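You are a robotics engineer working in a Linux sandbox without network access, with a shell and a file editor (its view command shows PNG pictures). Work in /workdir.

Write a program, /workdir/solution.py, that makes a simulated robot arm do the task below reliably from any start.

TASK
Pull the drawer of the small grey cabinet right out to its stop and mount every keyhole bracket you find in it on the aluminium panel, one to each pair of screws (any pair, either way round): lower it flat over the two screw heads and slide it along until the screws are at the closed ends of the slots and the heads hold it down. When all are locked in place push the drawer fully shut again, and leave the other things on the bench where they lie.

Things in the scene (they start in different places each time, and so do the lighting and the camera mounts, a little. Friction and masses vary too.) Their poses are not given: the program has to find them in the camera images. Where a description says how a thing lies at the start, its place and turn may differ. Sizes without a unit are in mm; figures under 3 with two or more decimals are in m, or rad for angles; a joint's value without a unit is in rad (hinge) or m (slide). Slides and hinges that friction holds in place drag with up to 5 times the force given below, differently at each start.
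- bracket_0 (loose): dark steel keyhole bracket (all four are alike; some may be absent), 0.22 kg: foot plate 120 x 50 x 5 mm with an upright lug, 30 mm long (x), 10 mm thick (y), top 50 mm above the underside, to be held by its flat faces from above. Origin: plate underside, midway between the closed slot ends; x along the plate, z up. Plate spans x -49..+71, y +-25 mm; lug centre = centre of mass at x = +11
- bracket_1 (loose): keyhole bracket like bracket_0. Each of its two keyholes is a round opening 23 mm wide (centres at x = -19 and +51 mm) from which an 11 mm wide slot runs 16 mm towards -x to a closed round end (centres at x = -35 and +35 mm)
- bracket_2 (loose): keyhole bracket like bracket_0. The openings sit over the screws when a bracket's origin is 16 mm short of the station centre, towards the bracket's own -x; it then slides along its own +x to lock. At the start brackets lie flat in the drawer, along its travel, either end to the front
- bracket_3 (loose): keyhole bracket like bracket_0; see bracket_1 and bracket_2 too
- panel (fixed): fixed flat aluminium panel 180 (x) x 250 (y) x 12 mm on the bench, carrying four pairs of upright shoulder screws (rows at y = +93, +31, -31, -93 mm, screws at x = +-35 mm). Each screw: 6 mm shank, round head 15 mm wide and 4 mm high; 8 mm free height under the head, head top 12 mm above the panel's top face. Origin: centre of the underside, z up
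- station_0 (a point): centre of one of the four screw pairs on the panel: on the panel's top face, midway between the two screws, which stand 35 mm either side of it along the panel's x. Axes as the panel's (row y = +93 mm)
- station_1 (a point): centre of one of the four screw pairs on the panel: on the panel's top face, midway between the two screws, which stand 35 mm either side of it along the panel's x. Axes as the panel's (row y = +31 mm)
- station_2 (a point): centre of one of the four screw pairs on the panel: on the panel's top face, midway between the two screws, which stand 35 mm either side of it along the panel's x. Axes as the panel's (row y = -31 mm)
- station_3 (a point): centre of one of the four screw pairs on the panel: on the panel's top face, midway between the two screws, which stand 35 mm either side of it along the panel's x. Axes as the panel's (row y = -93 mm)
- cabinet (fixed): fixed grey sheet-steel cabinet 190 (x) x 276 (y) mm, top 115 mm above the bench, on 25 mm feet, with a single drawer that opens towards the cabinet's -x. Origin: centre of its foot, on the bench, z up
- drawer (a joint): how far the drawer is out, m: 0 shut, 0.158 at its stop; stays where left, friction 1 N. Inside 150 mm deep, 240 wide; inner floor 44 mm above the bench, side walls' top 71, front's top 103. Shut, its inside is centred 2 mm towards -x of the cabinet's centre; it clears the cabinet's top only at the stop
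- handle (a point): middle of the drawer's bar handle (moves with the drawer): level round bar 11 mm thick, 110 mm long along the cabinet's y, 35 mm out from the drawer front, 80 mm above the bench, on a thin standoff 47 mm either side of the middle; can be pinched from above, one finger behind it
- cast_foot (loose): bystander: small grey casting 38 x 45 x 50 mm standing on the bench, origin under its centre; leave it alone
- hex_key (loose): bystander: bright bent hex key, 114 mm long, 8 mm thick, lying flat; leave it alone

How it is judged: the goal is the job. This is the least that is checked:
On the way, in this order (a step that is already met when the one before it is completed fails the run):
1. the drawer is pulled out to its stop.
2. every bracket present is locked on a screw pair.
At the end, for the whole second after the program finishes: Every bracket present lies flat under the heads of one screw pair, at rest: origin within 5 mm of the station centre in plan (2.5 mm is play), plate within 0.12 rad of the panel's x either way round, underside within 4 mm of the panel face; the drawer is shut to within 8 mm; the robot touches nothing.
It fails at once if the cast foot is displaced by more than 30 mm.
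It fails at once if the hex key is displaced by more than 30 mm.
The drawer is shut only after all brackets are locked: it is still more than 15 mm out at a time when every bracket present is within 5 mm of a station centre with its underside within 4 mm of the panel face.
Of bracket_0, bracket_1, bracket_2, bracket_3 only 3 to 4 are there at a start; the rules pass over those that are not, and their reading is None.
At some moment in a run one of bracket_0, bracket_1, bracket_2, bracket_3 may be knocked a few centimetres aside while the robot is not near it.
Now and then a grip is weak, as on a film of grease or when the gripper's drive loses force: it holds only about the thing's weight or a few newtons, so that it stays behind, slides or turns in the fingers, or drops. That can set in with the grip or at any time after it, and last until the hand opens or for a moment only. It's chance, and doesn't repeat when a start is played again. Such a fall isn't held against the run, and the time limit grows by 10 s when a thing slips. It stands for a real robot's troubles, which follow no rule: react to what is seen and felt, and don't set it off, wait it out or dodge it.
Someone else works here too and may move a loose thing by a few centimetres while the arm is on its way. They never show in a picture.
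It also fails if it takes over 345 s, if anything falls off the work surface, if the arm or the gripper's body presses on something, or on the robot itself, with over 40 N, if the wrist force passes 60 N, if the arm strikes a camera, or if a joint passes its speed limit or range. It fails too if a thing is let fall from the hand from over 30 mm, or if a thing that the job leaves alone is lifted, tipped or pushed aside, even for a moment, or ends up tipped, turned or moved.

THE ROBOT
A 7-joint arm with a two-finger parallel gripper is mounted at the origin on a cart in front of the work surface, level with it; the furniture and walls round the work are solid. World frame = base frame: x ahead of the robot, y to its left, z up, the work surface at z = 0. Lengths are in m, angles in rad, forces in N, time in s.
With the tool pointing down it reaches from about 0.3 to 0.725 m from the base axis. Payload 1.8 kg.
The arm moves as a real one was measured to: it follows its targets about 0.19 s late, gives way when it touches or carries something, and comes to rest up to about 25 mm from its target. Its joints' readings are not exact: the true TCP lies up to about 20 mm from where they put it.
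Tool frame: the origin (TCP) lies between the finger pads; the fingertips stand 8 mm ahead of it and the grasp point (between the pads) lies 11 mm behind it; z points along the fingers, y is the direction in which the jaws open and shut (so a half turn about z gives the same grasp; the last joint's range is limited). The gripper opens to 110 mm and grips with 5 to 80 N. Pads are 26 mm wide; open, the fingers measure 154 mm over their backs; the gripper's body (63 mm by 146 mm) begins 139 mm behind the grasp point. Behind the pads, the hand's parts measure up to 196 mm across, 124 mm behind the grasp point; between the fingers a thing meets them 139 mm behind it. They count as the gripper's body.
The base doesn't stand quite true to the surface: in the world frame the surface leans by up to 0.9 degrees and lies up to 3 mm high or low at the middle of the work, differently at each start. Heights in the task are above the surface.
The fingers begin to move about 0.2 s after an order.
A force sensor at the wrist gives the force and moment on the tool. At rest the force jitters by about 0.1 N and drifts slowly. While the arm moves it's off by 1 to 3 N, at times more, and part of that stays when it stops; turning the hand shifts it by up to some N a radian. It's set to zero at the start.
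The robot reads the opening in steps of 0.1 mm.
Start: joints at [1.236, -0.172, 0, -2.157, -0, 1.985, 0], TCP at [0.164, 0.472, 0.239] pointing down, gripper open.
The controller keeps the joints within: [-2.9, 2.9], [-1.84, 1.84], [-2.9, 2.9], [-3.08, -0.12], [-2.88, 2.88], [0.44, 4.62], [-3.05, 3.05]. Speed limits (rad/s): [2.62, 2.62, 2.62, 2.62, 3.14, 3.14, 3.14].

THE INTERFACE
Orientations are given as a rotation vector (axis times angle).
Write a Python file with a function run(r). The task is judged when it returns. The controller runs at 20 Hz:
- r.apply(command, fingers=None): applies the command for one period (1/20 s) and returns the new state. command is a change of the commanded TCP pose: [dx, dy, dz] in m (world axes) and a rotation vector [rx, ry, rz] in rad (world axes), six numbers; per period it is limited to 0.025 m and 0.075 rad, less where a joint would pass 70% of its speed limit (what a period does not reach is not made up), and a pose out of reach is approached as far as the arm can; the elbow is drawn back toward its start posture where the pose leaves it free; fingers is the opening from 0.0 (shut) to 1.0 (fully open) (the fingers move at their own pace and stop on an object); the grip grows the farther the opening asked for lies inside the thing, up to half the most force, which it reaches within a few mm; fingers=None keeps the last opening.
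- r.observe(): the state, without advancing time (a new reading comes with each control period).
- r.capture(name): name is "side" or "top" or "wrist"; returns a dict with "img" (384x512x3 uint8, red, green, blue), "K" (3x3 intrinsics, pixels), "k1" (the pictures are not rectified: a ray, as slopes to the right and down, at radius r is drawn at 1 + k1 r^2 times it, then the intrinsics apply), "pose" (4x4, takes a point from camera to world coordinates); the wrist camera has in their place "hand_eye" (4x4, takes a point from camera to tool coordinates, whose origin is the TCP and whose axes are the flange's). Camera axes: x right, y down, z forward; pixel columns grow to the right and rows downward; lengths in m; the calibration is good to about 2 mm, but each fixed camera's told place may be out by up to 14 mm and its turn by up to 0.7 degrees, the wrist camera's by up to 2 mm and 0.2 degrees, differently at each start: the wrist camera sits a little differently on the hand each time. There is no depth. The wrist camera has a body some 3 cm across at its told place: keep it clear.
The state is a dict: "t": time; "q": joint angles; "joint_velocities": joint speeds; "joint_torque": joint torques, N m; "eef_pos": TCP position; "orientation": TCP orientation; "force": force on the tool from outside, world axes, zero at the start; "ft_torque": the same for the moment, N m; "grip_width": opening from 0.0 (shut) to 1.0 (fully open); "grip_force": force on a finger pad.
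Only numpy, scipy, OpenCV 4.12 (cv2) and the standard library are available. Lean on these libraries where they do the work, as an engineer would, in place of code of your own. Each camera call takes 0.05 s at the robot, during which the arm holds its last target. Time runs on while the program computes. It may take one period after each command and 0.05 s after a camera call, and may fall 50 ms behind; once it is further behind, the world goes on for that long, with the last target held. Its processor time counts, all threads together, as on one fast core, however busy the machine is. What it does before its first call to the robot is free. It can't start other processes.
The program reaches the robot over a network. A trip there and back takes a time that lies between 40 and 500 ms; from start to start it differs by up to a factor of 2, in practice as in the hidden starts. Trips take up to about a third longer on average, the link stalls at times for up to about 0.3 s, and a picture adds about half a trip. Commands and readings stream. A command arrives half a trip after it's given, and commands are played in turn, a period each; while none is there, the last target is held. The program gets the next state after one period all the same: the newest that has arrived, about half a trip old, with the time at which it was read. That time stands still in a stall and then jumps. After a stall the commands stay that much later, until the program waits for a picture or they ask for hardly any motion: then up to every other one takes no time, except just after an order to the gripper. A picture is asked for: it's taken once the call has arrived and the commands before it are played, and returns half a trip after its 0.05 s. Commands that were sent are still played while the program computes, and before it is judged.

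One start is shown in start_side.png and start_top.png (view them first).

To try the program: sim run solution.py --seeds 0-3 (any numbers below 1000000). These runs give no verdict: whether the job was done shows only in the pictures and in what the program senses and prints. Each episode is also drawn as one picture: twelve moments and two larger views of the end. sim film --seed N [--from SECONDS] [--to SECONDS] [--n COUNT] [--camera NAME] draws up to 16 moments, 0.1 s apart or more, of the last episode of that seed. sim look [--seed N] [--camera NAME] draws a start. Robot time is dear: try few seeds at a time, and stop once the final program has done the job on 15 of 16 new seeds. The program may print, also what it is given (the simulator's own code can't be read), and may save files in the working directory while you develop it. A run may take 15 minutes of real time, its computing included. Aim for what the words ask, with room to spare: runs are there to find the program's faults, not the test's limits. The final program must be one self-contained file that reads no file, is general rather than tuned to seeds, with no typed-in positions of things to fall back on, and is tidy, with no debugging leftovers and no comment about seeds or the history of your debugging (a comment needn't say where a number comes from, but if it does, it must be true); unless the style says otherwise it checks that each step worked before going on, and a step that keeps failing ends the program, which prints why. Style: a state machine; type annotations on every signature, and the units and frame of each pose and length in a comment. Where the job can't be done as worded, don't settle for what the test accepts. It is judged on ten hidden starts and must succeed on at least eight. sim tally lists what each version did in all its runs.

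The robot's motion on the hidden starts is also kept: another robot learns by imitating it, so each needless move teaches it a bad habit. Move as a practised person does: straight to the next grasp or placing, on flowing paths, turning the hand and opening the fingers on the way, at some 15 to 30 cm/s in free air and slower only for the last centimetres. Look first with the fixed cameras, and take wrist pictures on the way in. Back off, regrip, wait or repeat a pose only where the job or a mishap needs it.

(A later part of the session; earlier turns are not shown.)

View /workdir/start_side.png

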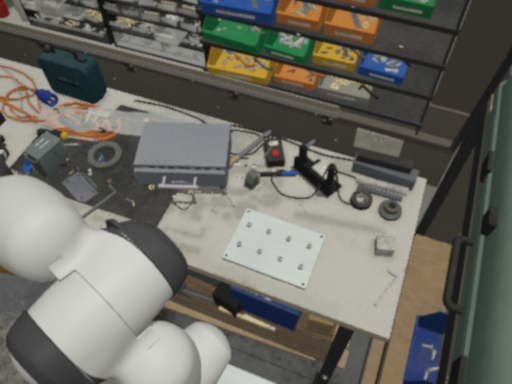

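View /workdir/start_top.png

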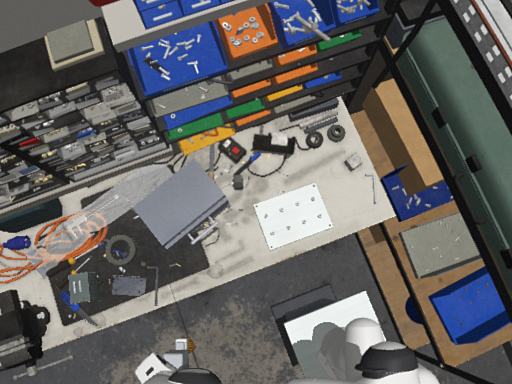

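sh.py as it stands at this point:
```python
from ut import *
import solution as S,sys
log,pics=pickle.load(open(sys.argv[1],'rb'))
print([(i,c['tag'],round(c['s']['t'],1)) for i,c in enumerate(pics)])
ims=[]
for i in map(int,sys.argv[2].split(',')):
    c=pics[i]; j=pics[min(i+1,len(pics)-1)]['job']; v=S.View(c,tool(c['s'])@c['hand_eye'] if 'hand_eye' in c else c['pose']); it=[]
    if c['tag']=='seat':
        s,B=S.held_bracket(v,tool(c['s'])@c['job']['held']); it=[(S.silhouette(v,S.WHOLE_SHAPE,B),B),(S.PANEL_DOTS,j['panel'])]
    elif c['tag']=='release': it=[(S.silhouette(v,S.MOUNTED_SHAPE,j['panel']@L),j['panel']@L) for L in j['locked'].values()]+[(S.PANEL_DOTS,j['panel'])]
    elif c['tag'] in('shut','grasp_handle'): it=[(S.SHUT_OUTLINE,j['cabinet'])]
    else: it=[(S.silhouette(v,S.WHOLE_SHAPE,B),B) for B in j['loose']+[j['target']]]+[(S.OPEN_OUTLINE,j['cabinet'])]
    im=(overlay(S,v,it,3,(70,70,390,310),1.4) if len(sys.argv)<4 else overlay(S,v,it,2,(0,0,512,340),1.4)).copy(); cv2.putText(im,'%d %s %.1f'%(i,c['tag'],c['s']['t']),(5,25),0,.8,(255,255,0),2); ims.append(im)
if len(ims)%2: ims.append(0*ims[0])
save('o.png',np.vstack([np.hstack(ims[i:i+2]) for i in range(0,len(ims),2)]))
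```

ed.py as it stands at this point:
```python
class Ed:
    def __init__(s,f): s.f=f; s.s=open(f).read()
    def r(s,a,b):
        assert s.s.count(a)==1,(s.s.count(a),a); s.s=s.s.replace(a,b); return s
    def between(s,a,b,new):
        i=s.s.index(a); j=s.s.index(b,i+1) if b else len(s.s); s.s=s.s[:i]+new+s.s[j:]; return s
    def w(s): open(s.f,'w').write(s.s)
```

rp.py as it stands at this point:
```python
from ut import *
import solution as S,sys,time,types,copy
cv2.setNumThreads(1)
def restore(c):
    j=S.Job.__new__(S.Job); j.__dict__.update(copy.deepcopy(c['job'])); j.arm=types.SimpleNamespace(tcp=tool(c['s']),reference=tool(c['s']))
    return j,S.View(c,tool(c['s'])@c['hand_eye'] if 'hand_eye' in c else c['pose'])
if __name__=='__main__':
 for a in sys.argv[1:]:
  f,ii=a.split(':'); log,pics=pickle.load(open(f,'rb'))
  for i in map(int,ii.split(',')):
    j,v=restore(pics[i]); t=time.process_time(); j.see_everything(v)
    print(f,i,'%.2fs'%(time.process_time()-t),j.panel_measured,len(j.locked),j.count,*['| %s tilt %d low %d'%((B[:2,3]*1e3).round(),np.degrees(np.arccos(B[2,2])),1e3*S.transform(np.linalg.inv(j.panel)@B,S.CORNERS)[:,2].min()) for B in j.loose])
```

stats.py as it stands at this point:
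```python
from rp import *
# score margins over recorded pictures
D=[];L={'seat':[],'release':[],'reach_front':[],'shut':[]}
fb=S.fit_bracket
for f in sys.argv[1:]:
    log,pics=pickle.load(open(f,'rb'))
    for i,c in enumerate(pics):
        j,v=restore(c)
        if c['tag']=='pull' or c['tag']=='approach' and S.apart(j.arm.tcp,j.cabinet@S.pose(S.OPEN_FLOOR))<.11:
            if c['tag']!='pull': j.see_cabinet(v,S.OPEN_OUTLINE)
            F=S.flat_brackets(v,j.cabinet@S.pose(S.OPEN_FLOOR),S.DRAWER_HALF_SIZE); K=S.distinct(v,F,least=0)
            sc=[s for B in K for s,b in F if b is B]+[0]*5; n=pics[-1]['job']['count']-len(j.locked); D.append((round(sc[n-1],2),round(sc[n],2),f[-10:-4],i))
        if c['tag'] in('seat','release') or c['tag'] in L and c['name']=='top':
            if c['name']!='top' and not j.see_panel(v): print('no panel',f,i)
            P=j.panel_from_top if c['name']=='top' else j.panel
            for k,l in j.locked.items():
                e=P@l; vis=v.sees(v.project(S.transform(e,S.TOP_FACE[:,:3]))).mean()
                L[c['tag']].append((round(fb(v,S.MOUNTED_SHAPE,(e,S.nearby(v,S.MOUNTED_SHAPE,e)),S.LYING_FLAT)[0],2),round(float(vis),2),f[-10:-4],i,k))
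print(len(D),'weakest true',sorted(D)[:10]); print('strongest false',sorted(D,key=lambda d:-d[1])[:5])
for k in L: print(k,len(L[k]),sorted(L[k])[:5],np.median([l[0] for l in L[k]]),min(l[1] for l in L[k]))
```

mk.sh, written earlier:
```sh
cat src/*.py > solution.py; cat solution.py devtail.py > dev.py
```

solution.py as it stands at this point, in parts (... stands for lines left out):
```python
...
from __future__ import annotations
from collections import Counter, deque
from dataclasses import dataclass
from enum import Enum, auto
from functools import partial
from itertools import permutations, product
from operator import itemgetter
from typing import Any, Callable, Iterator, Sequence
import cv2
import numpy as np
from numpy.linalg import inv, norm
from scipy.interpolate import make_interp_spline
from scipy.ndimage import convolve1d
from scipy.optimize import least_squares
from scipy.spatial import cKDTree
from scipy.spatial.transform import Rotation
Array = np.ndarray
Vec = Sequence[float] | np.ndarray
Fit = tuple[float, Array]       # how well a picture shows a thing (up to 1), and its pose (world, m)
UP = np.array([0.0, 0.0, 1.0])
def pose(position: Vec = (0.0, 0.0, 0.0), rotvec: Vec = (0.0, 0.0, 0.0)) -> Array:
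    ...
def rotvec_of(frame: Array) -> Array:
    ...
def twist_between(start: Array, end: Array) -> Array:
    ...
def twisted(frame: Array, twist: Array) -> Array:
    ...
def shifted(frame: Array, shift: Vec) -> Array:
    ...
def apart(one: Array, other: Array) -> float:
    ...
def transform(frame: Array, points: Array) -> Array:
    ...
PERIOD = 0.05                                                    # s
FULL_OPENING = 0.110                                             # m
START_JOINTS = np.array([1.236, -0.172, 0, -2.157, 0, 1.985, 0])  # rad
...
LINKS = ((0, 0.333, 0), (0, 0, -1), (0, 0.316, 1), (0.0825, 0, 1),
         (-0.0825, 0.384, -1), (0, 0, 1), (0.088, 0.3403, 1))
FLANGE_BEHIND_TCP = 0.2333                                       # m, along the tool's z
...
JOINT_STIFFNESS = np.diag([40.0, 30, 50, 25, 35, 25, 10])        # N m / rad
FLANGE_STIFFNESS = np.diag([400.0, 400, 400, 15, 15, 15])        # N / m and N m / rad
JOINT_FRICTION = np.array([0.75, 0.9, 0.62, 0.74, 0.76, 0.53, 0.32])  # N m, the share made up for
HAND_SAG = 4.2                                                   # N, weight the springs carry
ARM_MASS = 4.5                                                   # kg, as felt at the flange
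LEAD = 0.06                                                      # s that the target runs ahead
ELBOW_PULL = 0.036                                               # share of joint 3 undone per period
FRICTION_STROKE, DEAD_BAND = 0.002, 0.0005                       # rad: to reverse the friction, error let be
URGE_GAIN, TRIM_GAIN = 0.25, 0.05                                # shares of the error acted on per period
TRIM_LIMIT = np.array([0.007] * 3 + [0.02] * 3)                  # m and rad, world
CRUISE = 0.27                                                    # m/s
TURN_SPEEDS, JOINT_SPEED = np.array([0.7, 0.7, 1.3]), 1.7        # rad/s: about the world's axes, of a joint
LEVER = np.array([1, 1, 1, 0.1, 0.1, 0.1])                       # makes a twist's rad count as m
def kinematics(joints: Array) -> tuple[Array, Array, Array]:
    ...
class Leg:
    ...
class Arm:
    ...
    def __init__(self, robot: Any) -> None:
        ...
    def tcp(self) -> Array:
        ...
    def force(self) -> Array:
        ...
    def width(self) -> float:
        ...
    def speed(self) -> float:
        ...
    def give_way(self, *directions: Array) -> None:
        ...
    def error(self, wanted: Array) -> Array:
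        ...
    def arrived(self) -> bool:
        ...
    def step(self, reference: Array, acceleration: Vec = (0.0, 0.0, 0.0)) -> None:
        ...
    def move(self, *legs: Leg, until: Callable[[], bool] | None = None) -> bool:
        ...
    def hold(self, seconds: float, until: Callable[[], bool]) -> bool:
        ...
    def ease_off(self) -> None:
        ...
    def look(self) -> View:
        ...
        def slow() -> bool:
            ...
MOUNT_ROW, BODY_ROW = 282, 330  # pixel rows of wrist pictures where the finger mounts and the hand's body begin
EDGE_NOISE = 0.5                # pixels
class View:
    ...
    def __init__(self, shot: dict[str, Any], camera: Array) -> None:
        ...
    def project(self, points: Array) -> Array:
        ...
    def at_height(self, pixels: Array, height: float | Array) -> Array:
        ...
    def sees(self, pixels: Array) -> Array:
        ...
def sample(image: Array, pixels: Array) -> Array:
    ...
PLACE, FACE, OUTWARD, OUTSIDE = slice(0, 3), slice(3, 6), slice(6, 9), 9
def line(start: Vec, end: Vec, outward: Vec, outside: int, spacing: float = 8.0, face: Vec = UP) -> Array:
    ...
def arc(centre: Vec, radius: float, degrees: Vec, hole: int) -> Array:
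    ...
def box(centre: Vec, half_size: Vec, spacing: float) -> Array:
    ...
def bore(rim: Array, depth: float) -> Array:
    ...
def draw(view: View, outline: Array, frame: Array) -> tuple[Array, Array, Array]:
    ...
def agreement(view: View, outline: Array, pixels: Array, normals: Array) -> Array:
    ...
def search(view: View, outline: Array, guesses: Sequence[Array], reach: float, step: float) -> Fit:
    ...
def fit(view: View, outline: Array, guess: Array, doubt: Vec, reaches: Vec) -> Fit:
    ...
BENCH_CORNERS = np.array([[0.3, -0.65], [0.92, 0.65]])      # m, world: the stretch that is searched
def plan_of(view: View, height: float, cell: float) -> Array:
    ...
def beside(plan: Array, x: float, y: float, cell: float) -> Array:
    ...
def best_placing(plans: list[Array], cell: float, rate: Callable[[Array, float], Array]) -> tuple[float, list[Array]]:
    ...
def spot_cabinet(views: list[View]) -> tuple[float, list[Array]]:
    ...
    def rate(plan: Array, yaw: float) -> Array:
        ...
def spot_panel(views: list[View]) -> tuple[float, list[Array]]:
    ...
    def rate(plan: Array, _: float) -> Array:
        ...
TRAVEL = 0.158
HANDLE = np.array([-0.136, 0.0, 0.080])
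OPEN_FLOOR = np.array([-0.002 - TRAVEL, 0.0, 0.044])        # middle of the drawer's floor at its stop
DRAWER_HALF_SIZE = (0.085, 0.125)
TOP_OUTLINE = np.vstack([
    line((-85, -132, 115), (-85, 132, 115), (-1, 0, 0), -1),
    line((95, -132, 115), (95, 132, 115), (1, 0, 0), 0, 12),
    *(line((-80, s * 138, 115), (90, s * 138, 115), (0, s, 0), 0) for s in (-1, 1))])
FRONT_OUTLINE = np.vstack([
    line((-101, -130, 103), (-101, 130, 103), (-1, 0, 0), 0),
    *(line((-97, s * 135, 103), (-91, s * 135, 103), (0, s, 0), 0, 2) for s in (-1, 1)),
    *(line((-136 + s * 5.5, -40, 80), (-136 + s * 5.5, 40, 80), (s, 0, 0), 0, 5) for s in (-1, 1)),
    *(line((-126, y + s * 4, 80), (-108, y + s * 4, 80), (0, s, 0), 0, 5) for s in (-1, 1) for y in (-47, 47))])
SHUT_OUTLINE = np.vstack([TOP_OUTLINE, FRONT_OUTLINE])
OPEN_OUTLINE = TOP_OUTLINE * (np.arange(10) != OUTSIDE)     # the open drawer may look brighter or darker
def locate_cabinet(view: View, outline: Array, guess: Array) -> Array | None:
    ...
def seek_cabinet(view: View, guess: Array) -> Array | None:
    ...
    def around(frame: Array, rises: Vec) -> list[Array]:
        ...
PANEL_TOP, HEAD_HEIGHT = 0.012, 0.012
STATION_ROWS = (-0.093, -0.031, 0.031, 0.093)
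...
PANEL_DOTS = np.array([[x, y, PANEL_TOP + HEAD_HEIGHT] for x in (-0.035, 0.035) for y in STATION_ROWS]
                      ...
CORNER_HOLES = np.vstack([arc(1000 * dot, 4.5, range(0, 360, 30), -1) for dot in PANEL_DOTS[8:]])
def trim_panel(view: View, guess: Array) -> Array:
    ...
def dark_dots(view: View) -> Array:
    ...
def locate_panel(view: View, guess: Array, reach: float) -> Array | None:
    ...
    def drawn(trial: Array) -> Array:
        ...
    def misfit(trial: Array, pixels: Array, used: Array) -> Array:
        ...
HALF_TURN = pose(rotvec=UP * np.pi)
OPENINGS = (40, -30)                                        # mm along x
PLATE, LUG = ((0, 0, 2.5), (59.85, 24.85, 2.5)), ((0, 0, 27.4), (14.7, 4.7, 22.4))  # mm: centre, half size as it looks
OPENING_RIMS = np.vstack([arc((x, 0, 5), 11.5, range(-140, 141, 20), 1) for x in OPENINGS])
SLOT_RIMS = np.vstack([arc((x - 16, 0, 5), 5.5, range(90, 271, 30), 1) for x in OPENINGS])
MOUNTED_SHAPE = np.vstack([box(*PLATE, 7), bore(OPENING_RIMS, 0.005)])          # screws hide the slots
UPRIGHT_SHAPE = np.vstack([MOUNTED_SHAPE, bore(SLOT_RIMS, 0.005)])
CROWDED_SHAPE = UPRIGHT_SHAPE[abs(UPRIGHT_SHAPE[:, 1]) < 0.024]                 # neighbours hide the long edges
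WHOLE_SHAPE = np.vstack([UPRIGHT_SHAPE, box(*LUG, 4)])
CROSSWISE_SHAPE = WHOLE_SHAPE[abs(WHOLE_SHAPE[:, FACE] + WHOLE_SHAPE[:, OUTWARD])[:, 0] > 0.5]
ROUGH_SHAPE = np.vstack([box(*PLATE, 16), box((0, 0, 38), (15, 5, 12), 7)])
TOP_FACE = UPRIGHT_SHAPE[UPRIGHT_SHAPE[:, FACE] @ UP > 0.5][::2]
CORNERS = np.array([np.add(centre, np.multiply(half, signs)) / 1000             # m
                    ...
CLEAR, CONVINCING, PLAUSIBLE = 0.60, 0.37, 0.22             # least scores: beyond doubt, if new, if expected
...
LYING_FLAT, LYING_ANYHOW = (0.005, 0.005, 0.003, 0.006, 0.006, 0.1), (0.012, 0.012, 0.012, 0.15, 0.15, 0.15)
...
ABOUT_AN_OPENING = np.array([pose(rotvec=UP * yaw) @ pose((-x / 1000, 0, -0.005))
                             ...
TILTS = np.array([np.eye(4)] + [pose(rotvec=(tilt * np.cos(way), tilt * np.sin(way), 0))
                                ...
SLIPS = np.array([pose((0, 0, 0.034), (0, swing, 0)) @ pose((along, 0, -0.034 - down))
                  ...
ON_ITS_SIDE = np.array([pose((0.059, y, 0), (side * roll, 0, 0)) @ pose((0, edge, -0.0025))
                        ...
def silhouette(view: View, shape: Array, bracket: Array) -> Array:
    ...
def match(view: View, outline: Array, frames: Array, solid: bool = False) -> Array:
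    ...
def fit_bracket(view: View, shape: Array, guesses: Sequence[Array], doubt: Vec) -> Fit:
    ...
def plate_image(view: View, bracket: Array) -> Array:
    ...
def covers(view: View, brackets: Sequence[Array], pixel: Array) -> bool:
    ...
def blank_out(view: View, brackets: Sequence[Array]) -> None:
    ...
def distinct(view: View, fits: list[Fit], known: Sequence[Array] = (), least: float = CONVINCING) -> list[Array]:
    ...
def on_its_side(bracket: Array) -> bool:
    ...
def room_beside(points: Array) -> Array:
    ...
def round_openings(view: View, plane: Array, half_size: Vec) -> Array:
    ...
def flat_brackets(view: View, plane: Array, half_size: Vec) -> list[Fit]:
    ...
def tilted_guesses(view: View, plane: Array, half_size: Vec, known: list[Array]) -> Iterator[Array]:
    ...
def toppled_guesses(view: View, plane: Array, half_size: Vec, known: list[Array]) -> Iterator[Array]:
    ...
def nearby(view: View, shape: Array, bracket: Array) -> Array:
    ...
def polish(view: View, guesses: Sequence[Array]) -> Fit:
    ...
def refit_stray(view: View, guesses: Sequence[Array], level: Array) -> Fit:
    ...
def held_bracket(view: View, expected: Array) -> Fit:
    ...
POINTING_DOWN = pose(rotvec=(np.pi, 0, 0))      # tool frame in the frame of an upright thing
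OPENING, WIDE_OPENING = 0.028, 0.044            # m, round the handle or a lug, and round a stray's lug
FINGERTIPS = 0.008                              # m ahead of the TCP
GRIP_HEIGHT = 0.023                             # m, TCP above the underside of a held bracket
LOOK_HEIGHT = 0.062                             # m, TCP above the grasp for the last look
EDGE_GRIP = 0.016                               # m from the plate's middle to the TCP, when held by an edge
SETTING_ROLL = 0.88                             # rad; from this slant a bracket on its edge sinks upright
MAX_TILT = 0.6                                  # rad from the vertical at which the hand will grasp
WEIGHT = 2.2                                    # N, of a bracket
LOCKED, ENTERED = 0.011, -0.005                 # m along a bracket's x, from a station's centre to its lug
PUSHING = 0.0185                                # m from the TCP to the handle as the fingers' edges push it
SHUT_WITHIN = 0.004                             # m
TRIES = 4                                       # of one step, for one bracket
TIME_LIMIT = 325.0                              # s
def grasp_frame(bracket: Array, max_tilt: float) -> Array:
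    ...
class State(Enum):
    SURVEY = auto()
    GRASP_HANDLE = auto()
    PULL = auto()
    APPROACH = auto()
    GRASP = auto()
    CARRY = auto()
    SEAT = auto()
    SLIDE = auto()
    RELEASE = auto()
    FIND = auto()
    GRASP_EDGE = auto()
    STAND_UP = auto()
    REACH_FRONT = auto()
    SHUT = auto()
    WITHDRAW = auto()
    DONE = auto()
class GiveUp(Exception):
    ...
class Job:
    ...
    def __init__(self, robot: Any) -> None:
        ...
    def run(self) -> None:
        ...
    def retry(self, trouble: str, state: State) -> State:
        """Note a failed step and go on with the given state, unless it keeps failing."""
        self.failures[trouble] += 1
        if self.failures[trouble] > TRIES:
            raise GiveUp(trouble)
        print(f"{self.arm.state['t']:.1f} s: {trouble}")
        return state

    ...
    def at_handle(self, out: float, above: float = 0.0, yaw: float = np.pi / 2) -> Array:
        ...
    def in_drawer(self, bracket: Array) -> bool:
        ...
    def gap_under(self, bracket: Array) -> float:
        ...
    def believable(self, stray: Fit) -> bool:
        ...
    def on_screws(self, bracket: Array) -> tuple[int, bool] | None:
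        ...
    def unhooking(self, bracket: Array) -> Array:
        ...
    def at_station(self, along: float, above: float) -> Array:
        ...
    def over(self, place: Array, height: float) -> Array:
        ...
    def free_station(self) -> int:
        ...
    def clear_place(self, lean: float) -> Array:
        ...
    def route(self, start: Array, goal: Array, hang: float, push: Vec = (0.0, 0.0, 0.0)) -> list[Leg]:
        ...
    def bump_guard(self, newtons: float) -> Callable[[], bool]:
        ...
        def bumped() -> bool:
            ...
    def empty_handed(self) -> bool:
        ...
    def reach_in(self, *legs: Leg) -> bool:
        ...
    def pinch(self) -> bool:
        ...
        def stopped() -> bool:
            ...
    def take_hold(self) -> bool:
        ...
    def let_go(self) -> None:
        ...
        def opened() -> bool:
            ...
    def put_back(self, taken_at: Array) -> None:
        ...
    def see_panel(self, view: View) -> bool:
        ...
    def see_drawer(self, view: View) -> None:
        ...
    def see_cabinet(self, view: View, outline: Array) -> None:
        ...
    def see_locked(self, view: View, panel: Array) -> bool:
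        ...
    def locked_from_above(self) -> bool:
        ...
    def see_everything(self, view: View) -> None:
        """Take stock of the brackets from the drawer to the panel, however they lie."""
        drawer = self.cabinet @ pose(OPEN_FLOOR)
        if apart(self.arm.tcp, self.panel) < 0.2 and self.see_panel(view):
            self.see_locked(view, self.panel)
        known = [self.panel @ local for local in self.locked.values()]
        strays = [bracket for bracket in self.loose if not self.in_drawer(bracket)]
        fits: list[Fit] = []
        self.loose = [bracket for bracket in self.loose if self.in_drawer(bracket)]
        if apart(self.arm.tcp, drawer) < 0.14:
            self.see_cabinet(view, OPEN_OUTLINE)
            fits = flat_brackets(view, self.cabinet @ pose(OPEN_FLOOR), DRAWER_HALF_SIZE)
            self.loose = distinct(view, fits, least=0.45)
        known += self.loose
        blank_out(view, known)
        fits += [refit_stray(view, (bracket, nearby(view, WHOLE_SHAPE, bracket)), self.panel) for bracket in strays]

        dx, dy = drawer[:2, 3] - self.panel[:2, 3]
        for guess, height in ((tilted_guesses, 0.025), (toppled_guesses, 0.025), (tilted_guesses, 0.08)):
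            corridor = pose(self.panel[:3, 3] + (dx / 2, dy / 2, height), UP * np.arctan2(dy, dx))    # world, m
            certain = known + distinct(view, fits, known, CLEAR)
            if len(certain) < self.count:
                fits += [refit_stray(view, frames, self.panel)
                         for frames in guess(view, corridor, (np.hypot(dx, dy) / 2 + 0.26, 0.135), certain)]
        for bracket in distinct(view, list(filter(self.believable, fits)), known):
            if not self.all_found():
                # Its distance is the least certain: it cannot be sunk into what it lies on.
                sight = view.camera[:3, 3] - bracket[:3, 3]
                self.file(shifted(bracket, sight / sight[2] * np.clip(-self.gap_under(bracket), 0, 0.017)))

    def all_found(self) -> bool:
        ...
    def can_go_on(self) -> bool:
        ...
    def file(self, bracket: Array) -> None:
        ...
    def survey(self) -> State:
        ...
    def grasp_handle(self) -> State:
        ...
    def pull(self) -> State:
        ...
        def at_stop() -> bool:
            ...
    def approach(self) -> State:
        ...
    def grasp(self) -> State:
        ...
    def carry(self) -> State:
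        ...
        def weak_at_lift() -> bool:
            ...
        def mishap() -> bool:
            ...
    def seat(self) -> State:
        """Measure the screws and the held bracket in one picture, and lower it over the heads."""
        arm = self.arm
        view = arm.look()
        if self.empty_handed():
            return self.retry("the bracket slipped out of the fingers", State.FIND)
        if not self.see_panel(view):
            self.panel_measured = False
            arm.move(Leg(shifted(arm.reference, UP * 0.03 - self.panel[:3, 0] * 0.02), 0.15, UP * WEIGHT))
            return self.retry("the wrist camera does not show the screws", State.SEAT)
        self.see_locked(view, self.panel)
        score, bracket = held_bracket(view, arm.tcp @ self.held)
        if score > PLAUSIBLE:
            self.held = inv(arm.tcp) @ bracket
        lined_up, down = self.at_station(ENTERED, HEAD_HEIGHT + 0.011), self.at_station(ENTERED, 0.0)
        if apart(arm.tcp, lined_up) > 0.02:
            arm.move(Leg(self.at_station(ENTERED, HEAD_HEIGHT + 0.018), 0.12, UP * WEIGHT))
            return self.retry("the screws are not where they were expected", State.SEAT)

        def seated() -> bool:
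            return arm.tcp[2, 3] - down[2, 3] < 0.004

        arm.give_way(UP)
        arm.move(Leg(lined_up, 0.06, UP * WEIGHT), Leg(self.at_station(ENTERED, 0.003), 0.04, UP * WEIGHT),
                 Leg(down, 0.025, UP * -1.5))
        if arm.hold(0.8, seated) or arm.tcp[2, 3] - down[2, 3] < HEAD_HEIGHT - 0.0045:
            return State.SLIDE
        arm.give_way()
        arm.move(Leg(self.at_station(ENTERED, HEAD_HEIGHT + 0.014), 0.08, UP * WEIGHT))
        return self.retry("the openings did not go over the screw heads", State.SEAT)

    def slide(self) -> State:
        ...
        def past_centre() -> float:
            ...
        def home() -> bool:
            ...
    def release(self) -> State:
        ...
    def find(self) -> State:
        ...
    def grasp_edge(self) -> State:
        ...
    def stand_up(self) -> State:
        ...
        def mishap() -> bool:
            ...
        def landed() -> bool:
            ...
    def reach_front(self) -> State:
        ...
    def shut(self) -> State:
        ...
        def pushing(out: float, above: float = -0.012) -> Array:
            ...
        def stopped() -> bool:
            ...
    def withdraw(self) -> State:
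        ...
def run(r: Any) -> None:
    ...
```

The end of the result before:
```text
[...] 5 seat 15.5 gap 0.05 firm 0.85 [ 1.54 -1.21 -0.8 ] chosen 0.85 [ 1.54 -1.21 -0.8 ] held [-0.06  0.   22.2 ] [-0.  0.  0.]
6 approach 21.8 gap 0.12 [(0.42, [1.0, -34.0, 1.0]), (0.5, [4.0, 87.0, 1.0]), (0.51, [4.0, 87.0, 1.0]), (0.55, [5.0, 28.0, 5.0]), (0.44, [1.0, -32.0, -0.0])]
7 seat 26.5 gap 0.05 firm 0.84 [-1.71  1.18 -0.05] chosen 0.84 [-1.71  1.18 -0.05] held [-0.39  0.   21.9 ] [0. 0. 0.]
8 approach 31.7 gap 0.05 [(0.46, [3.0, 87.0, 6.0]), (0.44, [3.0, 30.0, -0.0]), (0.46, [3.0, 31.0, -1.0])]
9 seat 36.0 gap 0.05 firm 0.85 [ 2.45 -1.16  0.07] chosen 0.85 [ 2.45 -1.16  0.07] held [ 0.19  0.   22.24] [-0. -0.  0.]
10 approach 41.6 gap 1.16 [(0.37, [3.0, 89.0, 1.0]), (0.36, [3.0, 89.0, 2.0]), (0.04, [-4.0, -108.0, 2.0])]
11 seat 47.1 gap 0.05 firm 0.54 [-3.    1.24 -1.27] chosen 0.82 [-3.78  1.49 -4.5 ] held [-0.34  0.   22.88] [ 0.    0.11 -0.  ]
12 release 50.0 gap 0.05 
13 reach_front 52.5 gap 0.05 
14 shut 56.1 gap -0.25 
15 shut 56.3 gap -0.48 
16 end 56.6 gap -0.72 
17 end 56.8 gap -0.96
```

```bash
cd /workdir && python3 sh.py data/run_942669.pkl 4,6,8,10 >/dev/null
```

View /workdir/o.png

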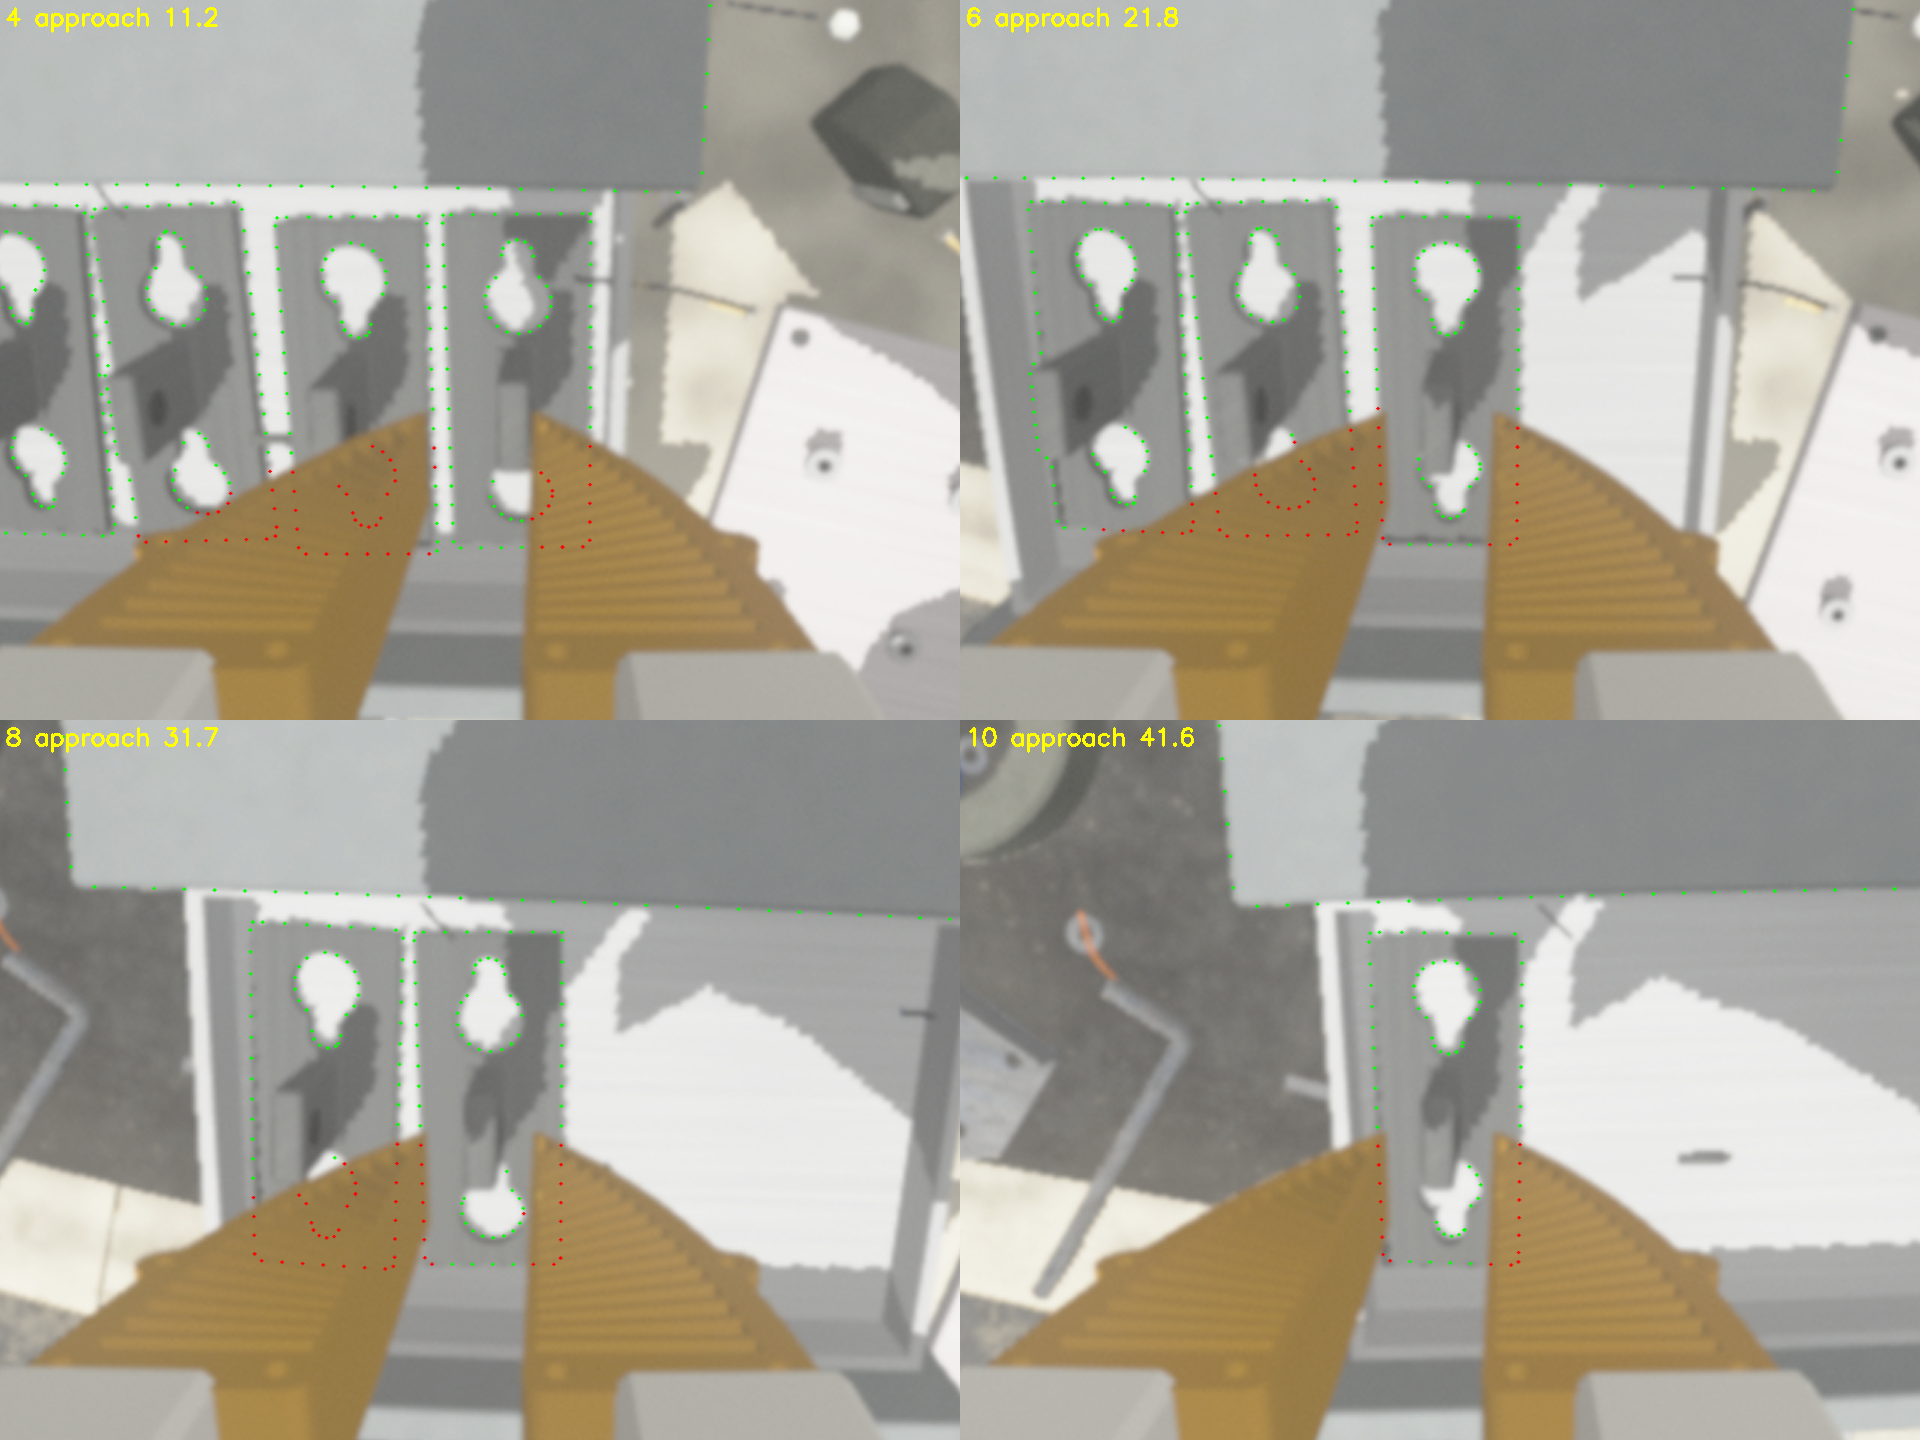

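```bash
cd /workdir && cat > fix6.py <<'EOF'
from ed import *
(Ed('src/50_job.py')
.r('''        inside = distinct(view, flat_brackets(view, self.cabinet @ pose(OPEN_FLOOR), DRAWER_HALF_SIZE))
''','''        fits = flat_brackets(view, self.cabinet @ pose(OPEN_FLOOR), DRAWER_HALF_SIZE)
        inside, before = distinct(view, fits), list(filter(self.in_drawer, self.loose))
        # Hard shadows blur an outline: a poorer fit will do where a bracket lay before.
        expected = [(score, new) for score, new in fits if any(apart(old, new) < 0.03 for old in before)]
        inside += distinct(view, expected, inside, PLAUSIBLE)[:max(0, len(before) - len(inside))]
''').w())
(Ed('src/40_things.py')
.r('''    likeliest = frames[np.argsort(-match(view, TOP_FACE, frames))[:3]]
''','''    likeliest = [*frames[np.argsort(-match(view, TOP_FACE, frames))[:3]], expected @ HALF_TURN]
''')
.r('''"""Fit of the bracket in the fingers, where it may have slid or swung from its expected pose (world, m)."""''',
'''"""Fit of the bracket in the fingers. It may have slid or swung from its expected pose (world, m),
    or be the other way round."""''').w())
EOF
python3 fix6.py; sh mk.sh; awk 'length>120' solution.py; python3 - <<'EOF'
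from rp import *
import glob
M=[];ch=0;n=0
for f in sorted(glob.glob('data/run_*.pkl')+glob.glob('keep/*.pkl')):
    log,pics=pickle.load(open(f,'rb'))
    for i,c in enumerate(pics):
        j,v=restore(c)
        if c['tag']=='seat' and c['s']['grip_force']>5:
            e=j.arm.tcp@j.held; s,b=S.held_bracket(v,e); s2,b2=S.held_bracket(v,e@S.HALF_TURN)
            M.append(((S.inv(e)@b)[0,0]>0,(S.inv(e)@b2)[0,0]>0))
            if not M[-1][0]: print('flip',f,i,s)
        if c['tag']=='approach' and S.apart(j.arm.tcp,j.cabinet@S.pose(S.OPEN_FLOOR))<.11 and any(j.in_drawer(b) and S.apart(b,j.arm.tcp)<.01 for b in j.loose):
            j.see_cabinet(v,S.OPEN_OUTLINE); F=S.flat_brackets(v,j.cabinet@S.pose(S.OPEN_FLOOR),S.DRAWER_HALF_SIZE); k=len(S.distinct(v,F)); j.see_drawer(v); n+=1
            if sum(map(j.in_drawer,j.loose))>k: print('topped up',f,i,k,[round(s,2) for s,_ in F])
print(len(M),np.mean(M,0),n)
EOF
```

```text
topped up data/run_942669.pkl 10 0 [0.37, 0.36, 0.04]
109 [1.     0.8716] 158
```

```bash
cd /workdir && sim run dev.py --seeds 23,25 && python3 stats.py data/run_60339.pkl data/run_277779.pkl
```

```text
seed 23: ran (55.8 s, 2.01 s of it while the program computed)
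  peaks (forces smoothed over 0.04 s; joint_speed as a share of its limit): {'wrist_N': 13.15, 'joint_speed': 0.38}; upsets: ['bracket_2 knocked at 34.1 s']
  printed:
    8.4 pull drawn 156.6 loose 3 cab moved [ 21.9   0.7  12.8 -13.8   1.9  12. ]
    18.8 st 1 held 0.82 [-1.5  1.4  0.3] 0.00 pan [-11.9  -5.    0.3] at heads [-0.7  1.8] low 1.8 home True [ 1.9  1.2 -1.1]
    29.3 st 2 held 0.85 [ 2.3 -1.3  0.3] -0.00 pan [2.1 2.  1. ] at heads [-0.5  1. ] low 3.4 home True [ 2.6 -0.2 -0.8]
    40.0 st 3 held 0.81 [-1.9  1.2 -1. ] 0.00 pan [1.9 1.3 0.8] at heads [-0.5  0.8] low 2.9 home True [ 2.2 -0.   0.7]
    46.8 st 1 home True [ 2.1 -0.  -0. ]
          locked 2:[ 1.5 -1.   0.3] 3:[ 1.4  1.  -1.2] 1:[ 1.3 -0.1 -1.2] loose 0 of 3
    53.7 shut drawn -2.0 loose 0
          locked 2:[ 1.2 -1.4  0.4] 3:[ 1.6 -0.3 -1.4] 1:[ 1.8 -1.4 -1.1] loose 0 of 3
    done: 3 brackets locked, drawer shut
    data/run_60339.pkl
seed 25: ran (57.59 s, 0.69 s of it while the program computed)
  peaks (forces smoothed over 0.04 s; joint_speed as a share of its limit): {'wrist_N': 16.09, 'joint_speed': 0.36}
  printed:
    7.9 pull drawn 155.4 loose 4 cab moved [  8.4 -10.3   9.8 -20.6  32.4   9. ]
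    17.5 st 0 held 0.78 [ 1.6 -3.  -1.4] -0.00 pan [ 5.6  1.3 -0.6] at heads [0.  1.2] low 3.6 home True [1.3 1.4 1.1]
    27.5 st 1 held 0.76 [-2.1  3.3  0.8] -0.00 pan [2.3 1.6 1. ] at heads [-1.5  0.2] low 2.4 home True [ 2.3  1.3 -1.3]
    38.2 st 2 held 0.78 [ 2.3 -3.2 -0.2] -0.00 pan [2.  1.2 0.5] at heads [-0.   0.7] low 0.4 home True [ 2.2  0.4 -0.6]
    48.9 st 3 held 0.74 [-1.9  3.1 -0.1] -0.00 pan [1.9 1.9 0.7] at heads [-0.9  0.1] low 2.7 home True [2.2 0.7 2.4]
          locked 0:[ 1.7 -1.9 -0.1] 1:[1.6 1.8 0.8] 2:[ 1.3 -1.   0.9] 3:[ 1.5  1.1 -1.2] loose 0 of 4
    55.5 shut drawn -1.0 loose 0
          locked 0:[ 1.9 -1.4 -0.5] 1:[1.  1.8 0.9] 2:[ 1.9 -0.1  1.2] 3:[ 1.1  0.8 -1.7] loose 0 of 4
    done: 4 brackets locked, drawer shut
    data/run_277779.pkl
seed 23 drawn, picture: /workdir/pics/film_86_23.png
seed 25 drawn, picture: /workdir/pics/film_86_25.png
2 run
9 weakest true [(0.58, 0, '277779', 4), (0.59, 0, '277779', 3), (0.6, 0, '277779', 8), (0.64, 0.05, '_60339', 3), (0.65, 0, '277779', 10), (0.68, 0, '277779', 6), (0.71, 0, '_60339', 4), (0.72, 0, '_60339', 8), (0.74, 0.05, '_60339', 6)]
strongest false [(0.64, 0.05, '_60339', 3), (0.74, 0.05, '_60339', 6), (0.71, 0, '_60339', 4), (0.72, 0, '_60339', 8), (0.59, 0, '277779', 3)]
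seat 9 [(0.74, 0.98, '277779', 9, 0), (0.75, 1.0, '277779', 11, 0), (0.76, 0.87, '277779', 9, 1), (0.77, 1.0, '277779', 11, 1), (0.79, 0.76, '277779', 11, 2)] 0.79 0.76
release 7 [(0.74, 0.96, '277779', 12, 1), (0.75, 0.61, '277779', 12, 3), (0.75, 1.0, '277779', 12, 0), (0.82, 0.41, '_60339', 11, 2), (0.82, 0.48, '277779', 12, 2)] 0.82 0.41
reach_front 7 [(0.61, 1.0, '277779', 13, 3), (0.66, 1.0, '277779', 13, 1), (0.68, 1.0, '_60339', 12, 2), (0.7, 1.0, '277779', 13, 0), (0.72, 1.0, '277779', 13, 2)] 0.7 1.0
shut 7 [(0.64, 1.0, '277779', 15, 1), (0.69, 1.0, '277779', 15, 3), (0.7, 1.0, '_60339', 14, 3), (0.72, 1.0, '_60339', 14, 2), (0.73, 1.0, '277779', 15, 0)] 0.72 1.0
```

```bash
cd /workdir && cat > fix7.py <<'EOF'
from ed import *
(Ed('src/50_job.py')
.r('''        print(f"{self.arm.state['t']:.1f} s: {trouble}")
        return state
''','''        self.report(trouble)
        return state

    def report(self, trouble: str) -> None:
        print(f"{self.arm.state['t']:.1f} s: {trouble}")
''')
.r('''        self.see_locked(view, self.panel)
        score, bracket = held_bracket''','''        if not self.see_locked(view, self.panel):
            self.report("a bracket has come out of its lock")
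        score, bracket = held_bracket''').w())
EOF
python3 fix7.py; sh mk.sh; md5sum solution.py | tee final.md5; sim run solution.py --seeds 300-303 | tee f1.txt
```

```text
e251fd077d1854f324004efe179c1db5  solution.py
seed 300: ran (46.5 s, 0.53 s of it while the program computed)
  peaks (forces smoothed over 0.04 s; joint_speed as a share of its limit): {'wrist_N': 12.35, 'joint_speed': 0.36}
  printed:
    12.6 s: the grip went weak
    done: 3 brackets locked, drawer shut
seed 301: ran (48.48 s, 0.79 s of it while the program computed)
  peaks (forces smoothed over 0.04 s; joint_speed as a share of its limit): {'wrist_N': 15.81, 'joint_speed': 0.67}
  printed:
    32.1 s: the bracket caught on something
    33.6 s: the bracket caught on something
    37.9 s: the openings did not go over the screw heads
    done: 3 brackets locked, drawer shut
seed 302: ran (61.59 s, 0.68 s of it while the program computed)
  peaks (forces smoothed over 0.04 s; joint_speed as a share of its limit): {'wrist_N': 15.05, 'joint_speed': 0.36}
  printed:
    done: 4 brackets locked, drawer shut
seed 303: ran (46.84 s, 0.61 s of it while the program computed)
  peaks (forces smoothed over 0.04 s; joint_speed as a share of its limit): {'wrist_N': 14.49, 'joint_speed': 0.38}
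  printed:
    32.4 s: the grip went weak
    done: 3 brackets locked, drawer shut
seed 300 drawn, picture: /workdir/pics/film_90_300.png
seed 301 drawn, picture: /workdir/pics/film_90_301.png
seed 302 drawn, picture: /workdir/pics/film_90_302.png
seed 303 drawn, picture: /workdir/pics/film_90_303.png
4 run
```

```bash
cd /workdir && sim film --seed 301 --from 28.5 --to 38.5 --n 16 --camera wrist
```

View /workdir/pics/part_4_301.png

```text
picture: /workdir/pics/part_4_301.png
```

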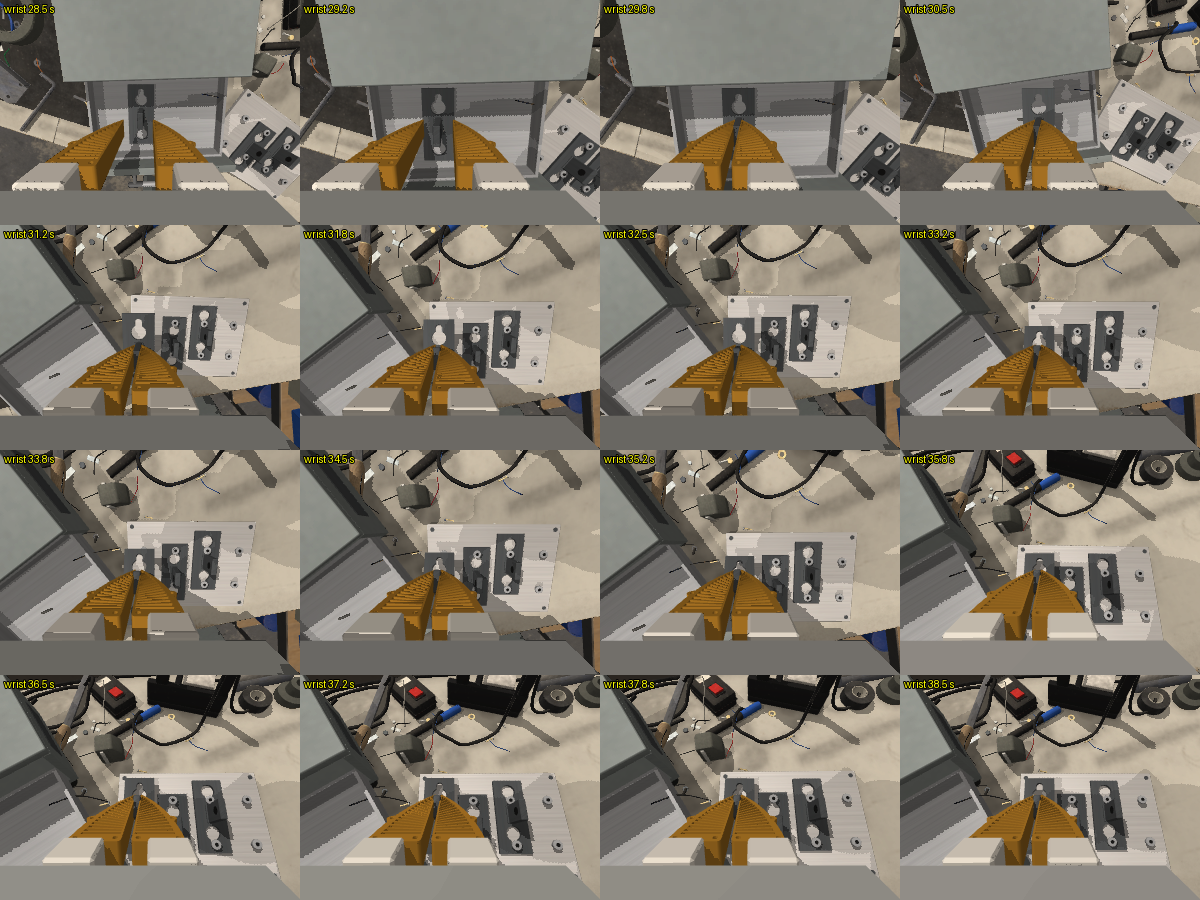

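```bash
cd /workdir && sim film --seed 301 --from 30.9 --to 31.7 --n 4 --camera wrist; sim film --seed 301 --from 39 --to 44 --n 6 --camera top
```

View /workdir/pics/part_5_301.png

View /workdir/pics/part_6_301.png

```text
picture: /workdir/pics/part_5_301.png
picture: /workdir/pics/part_6_301.png
```

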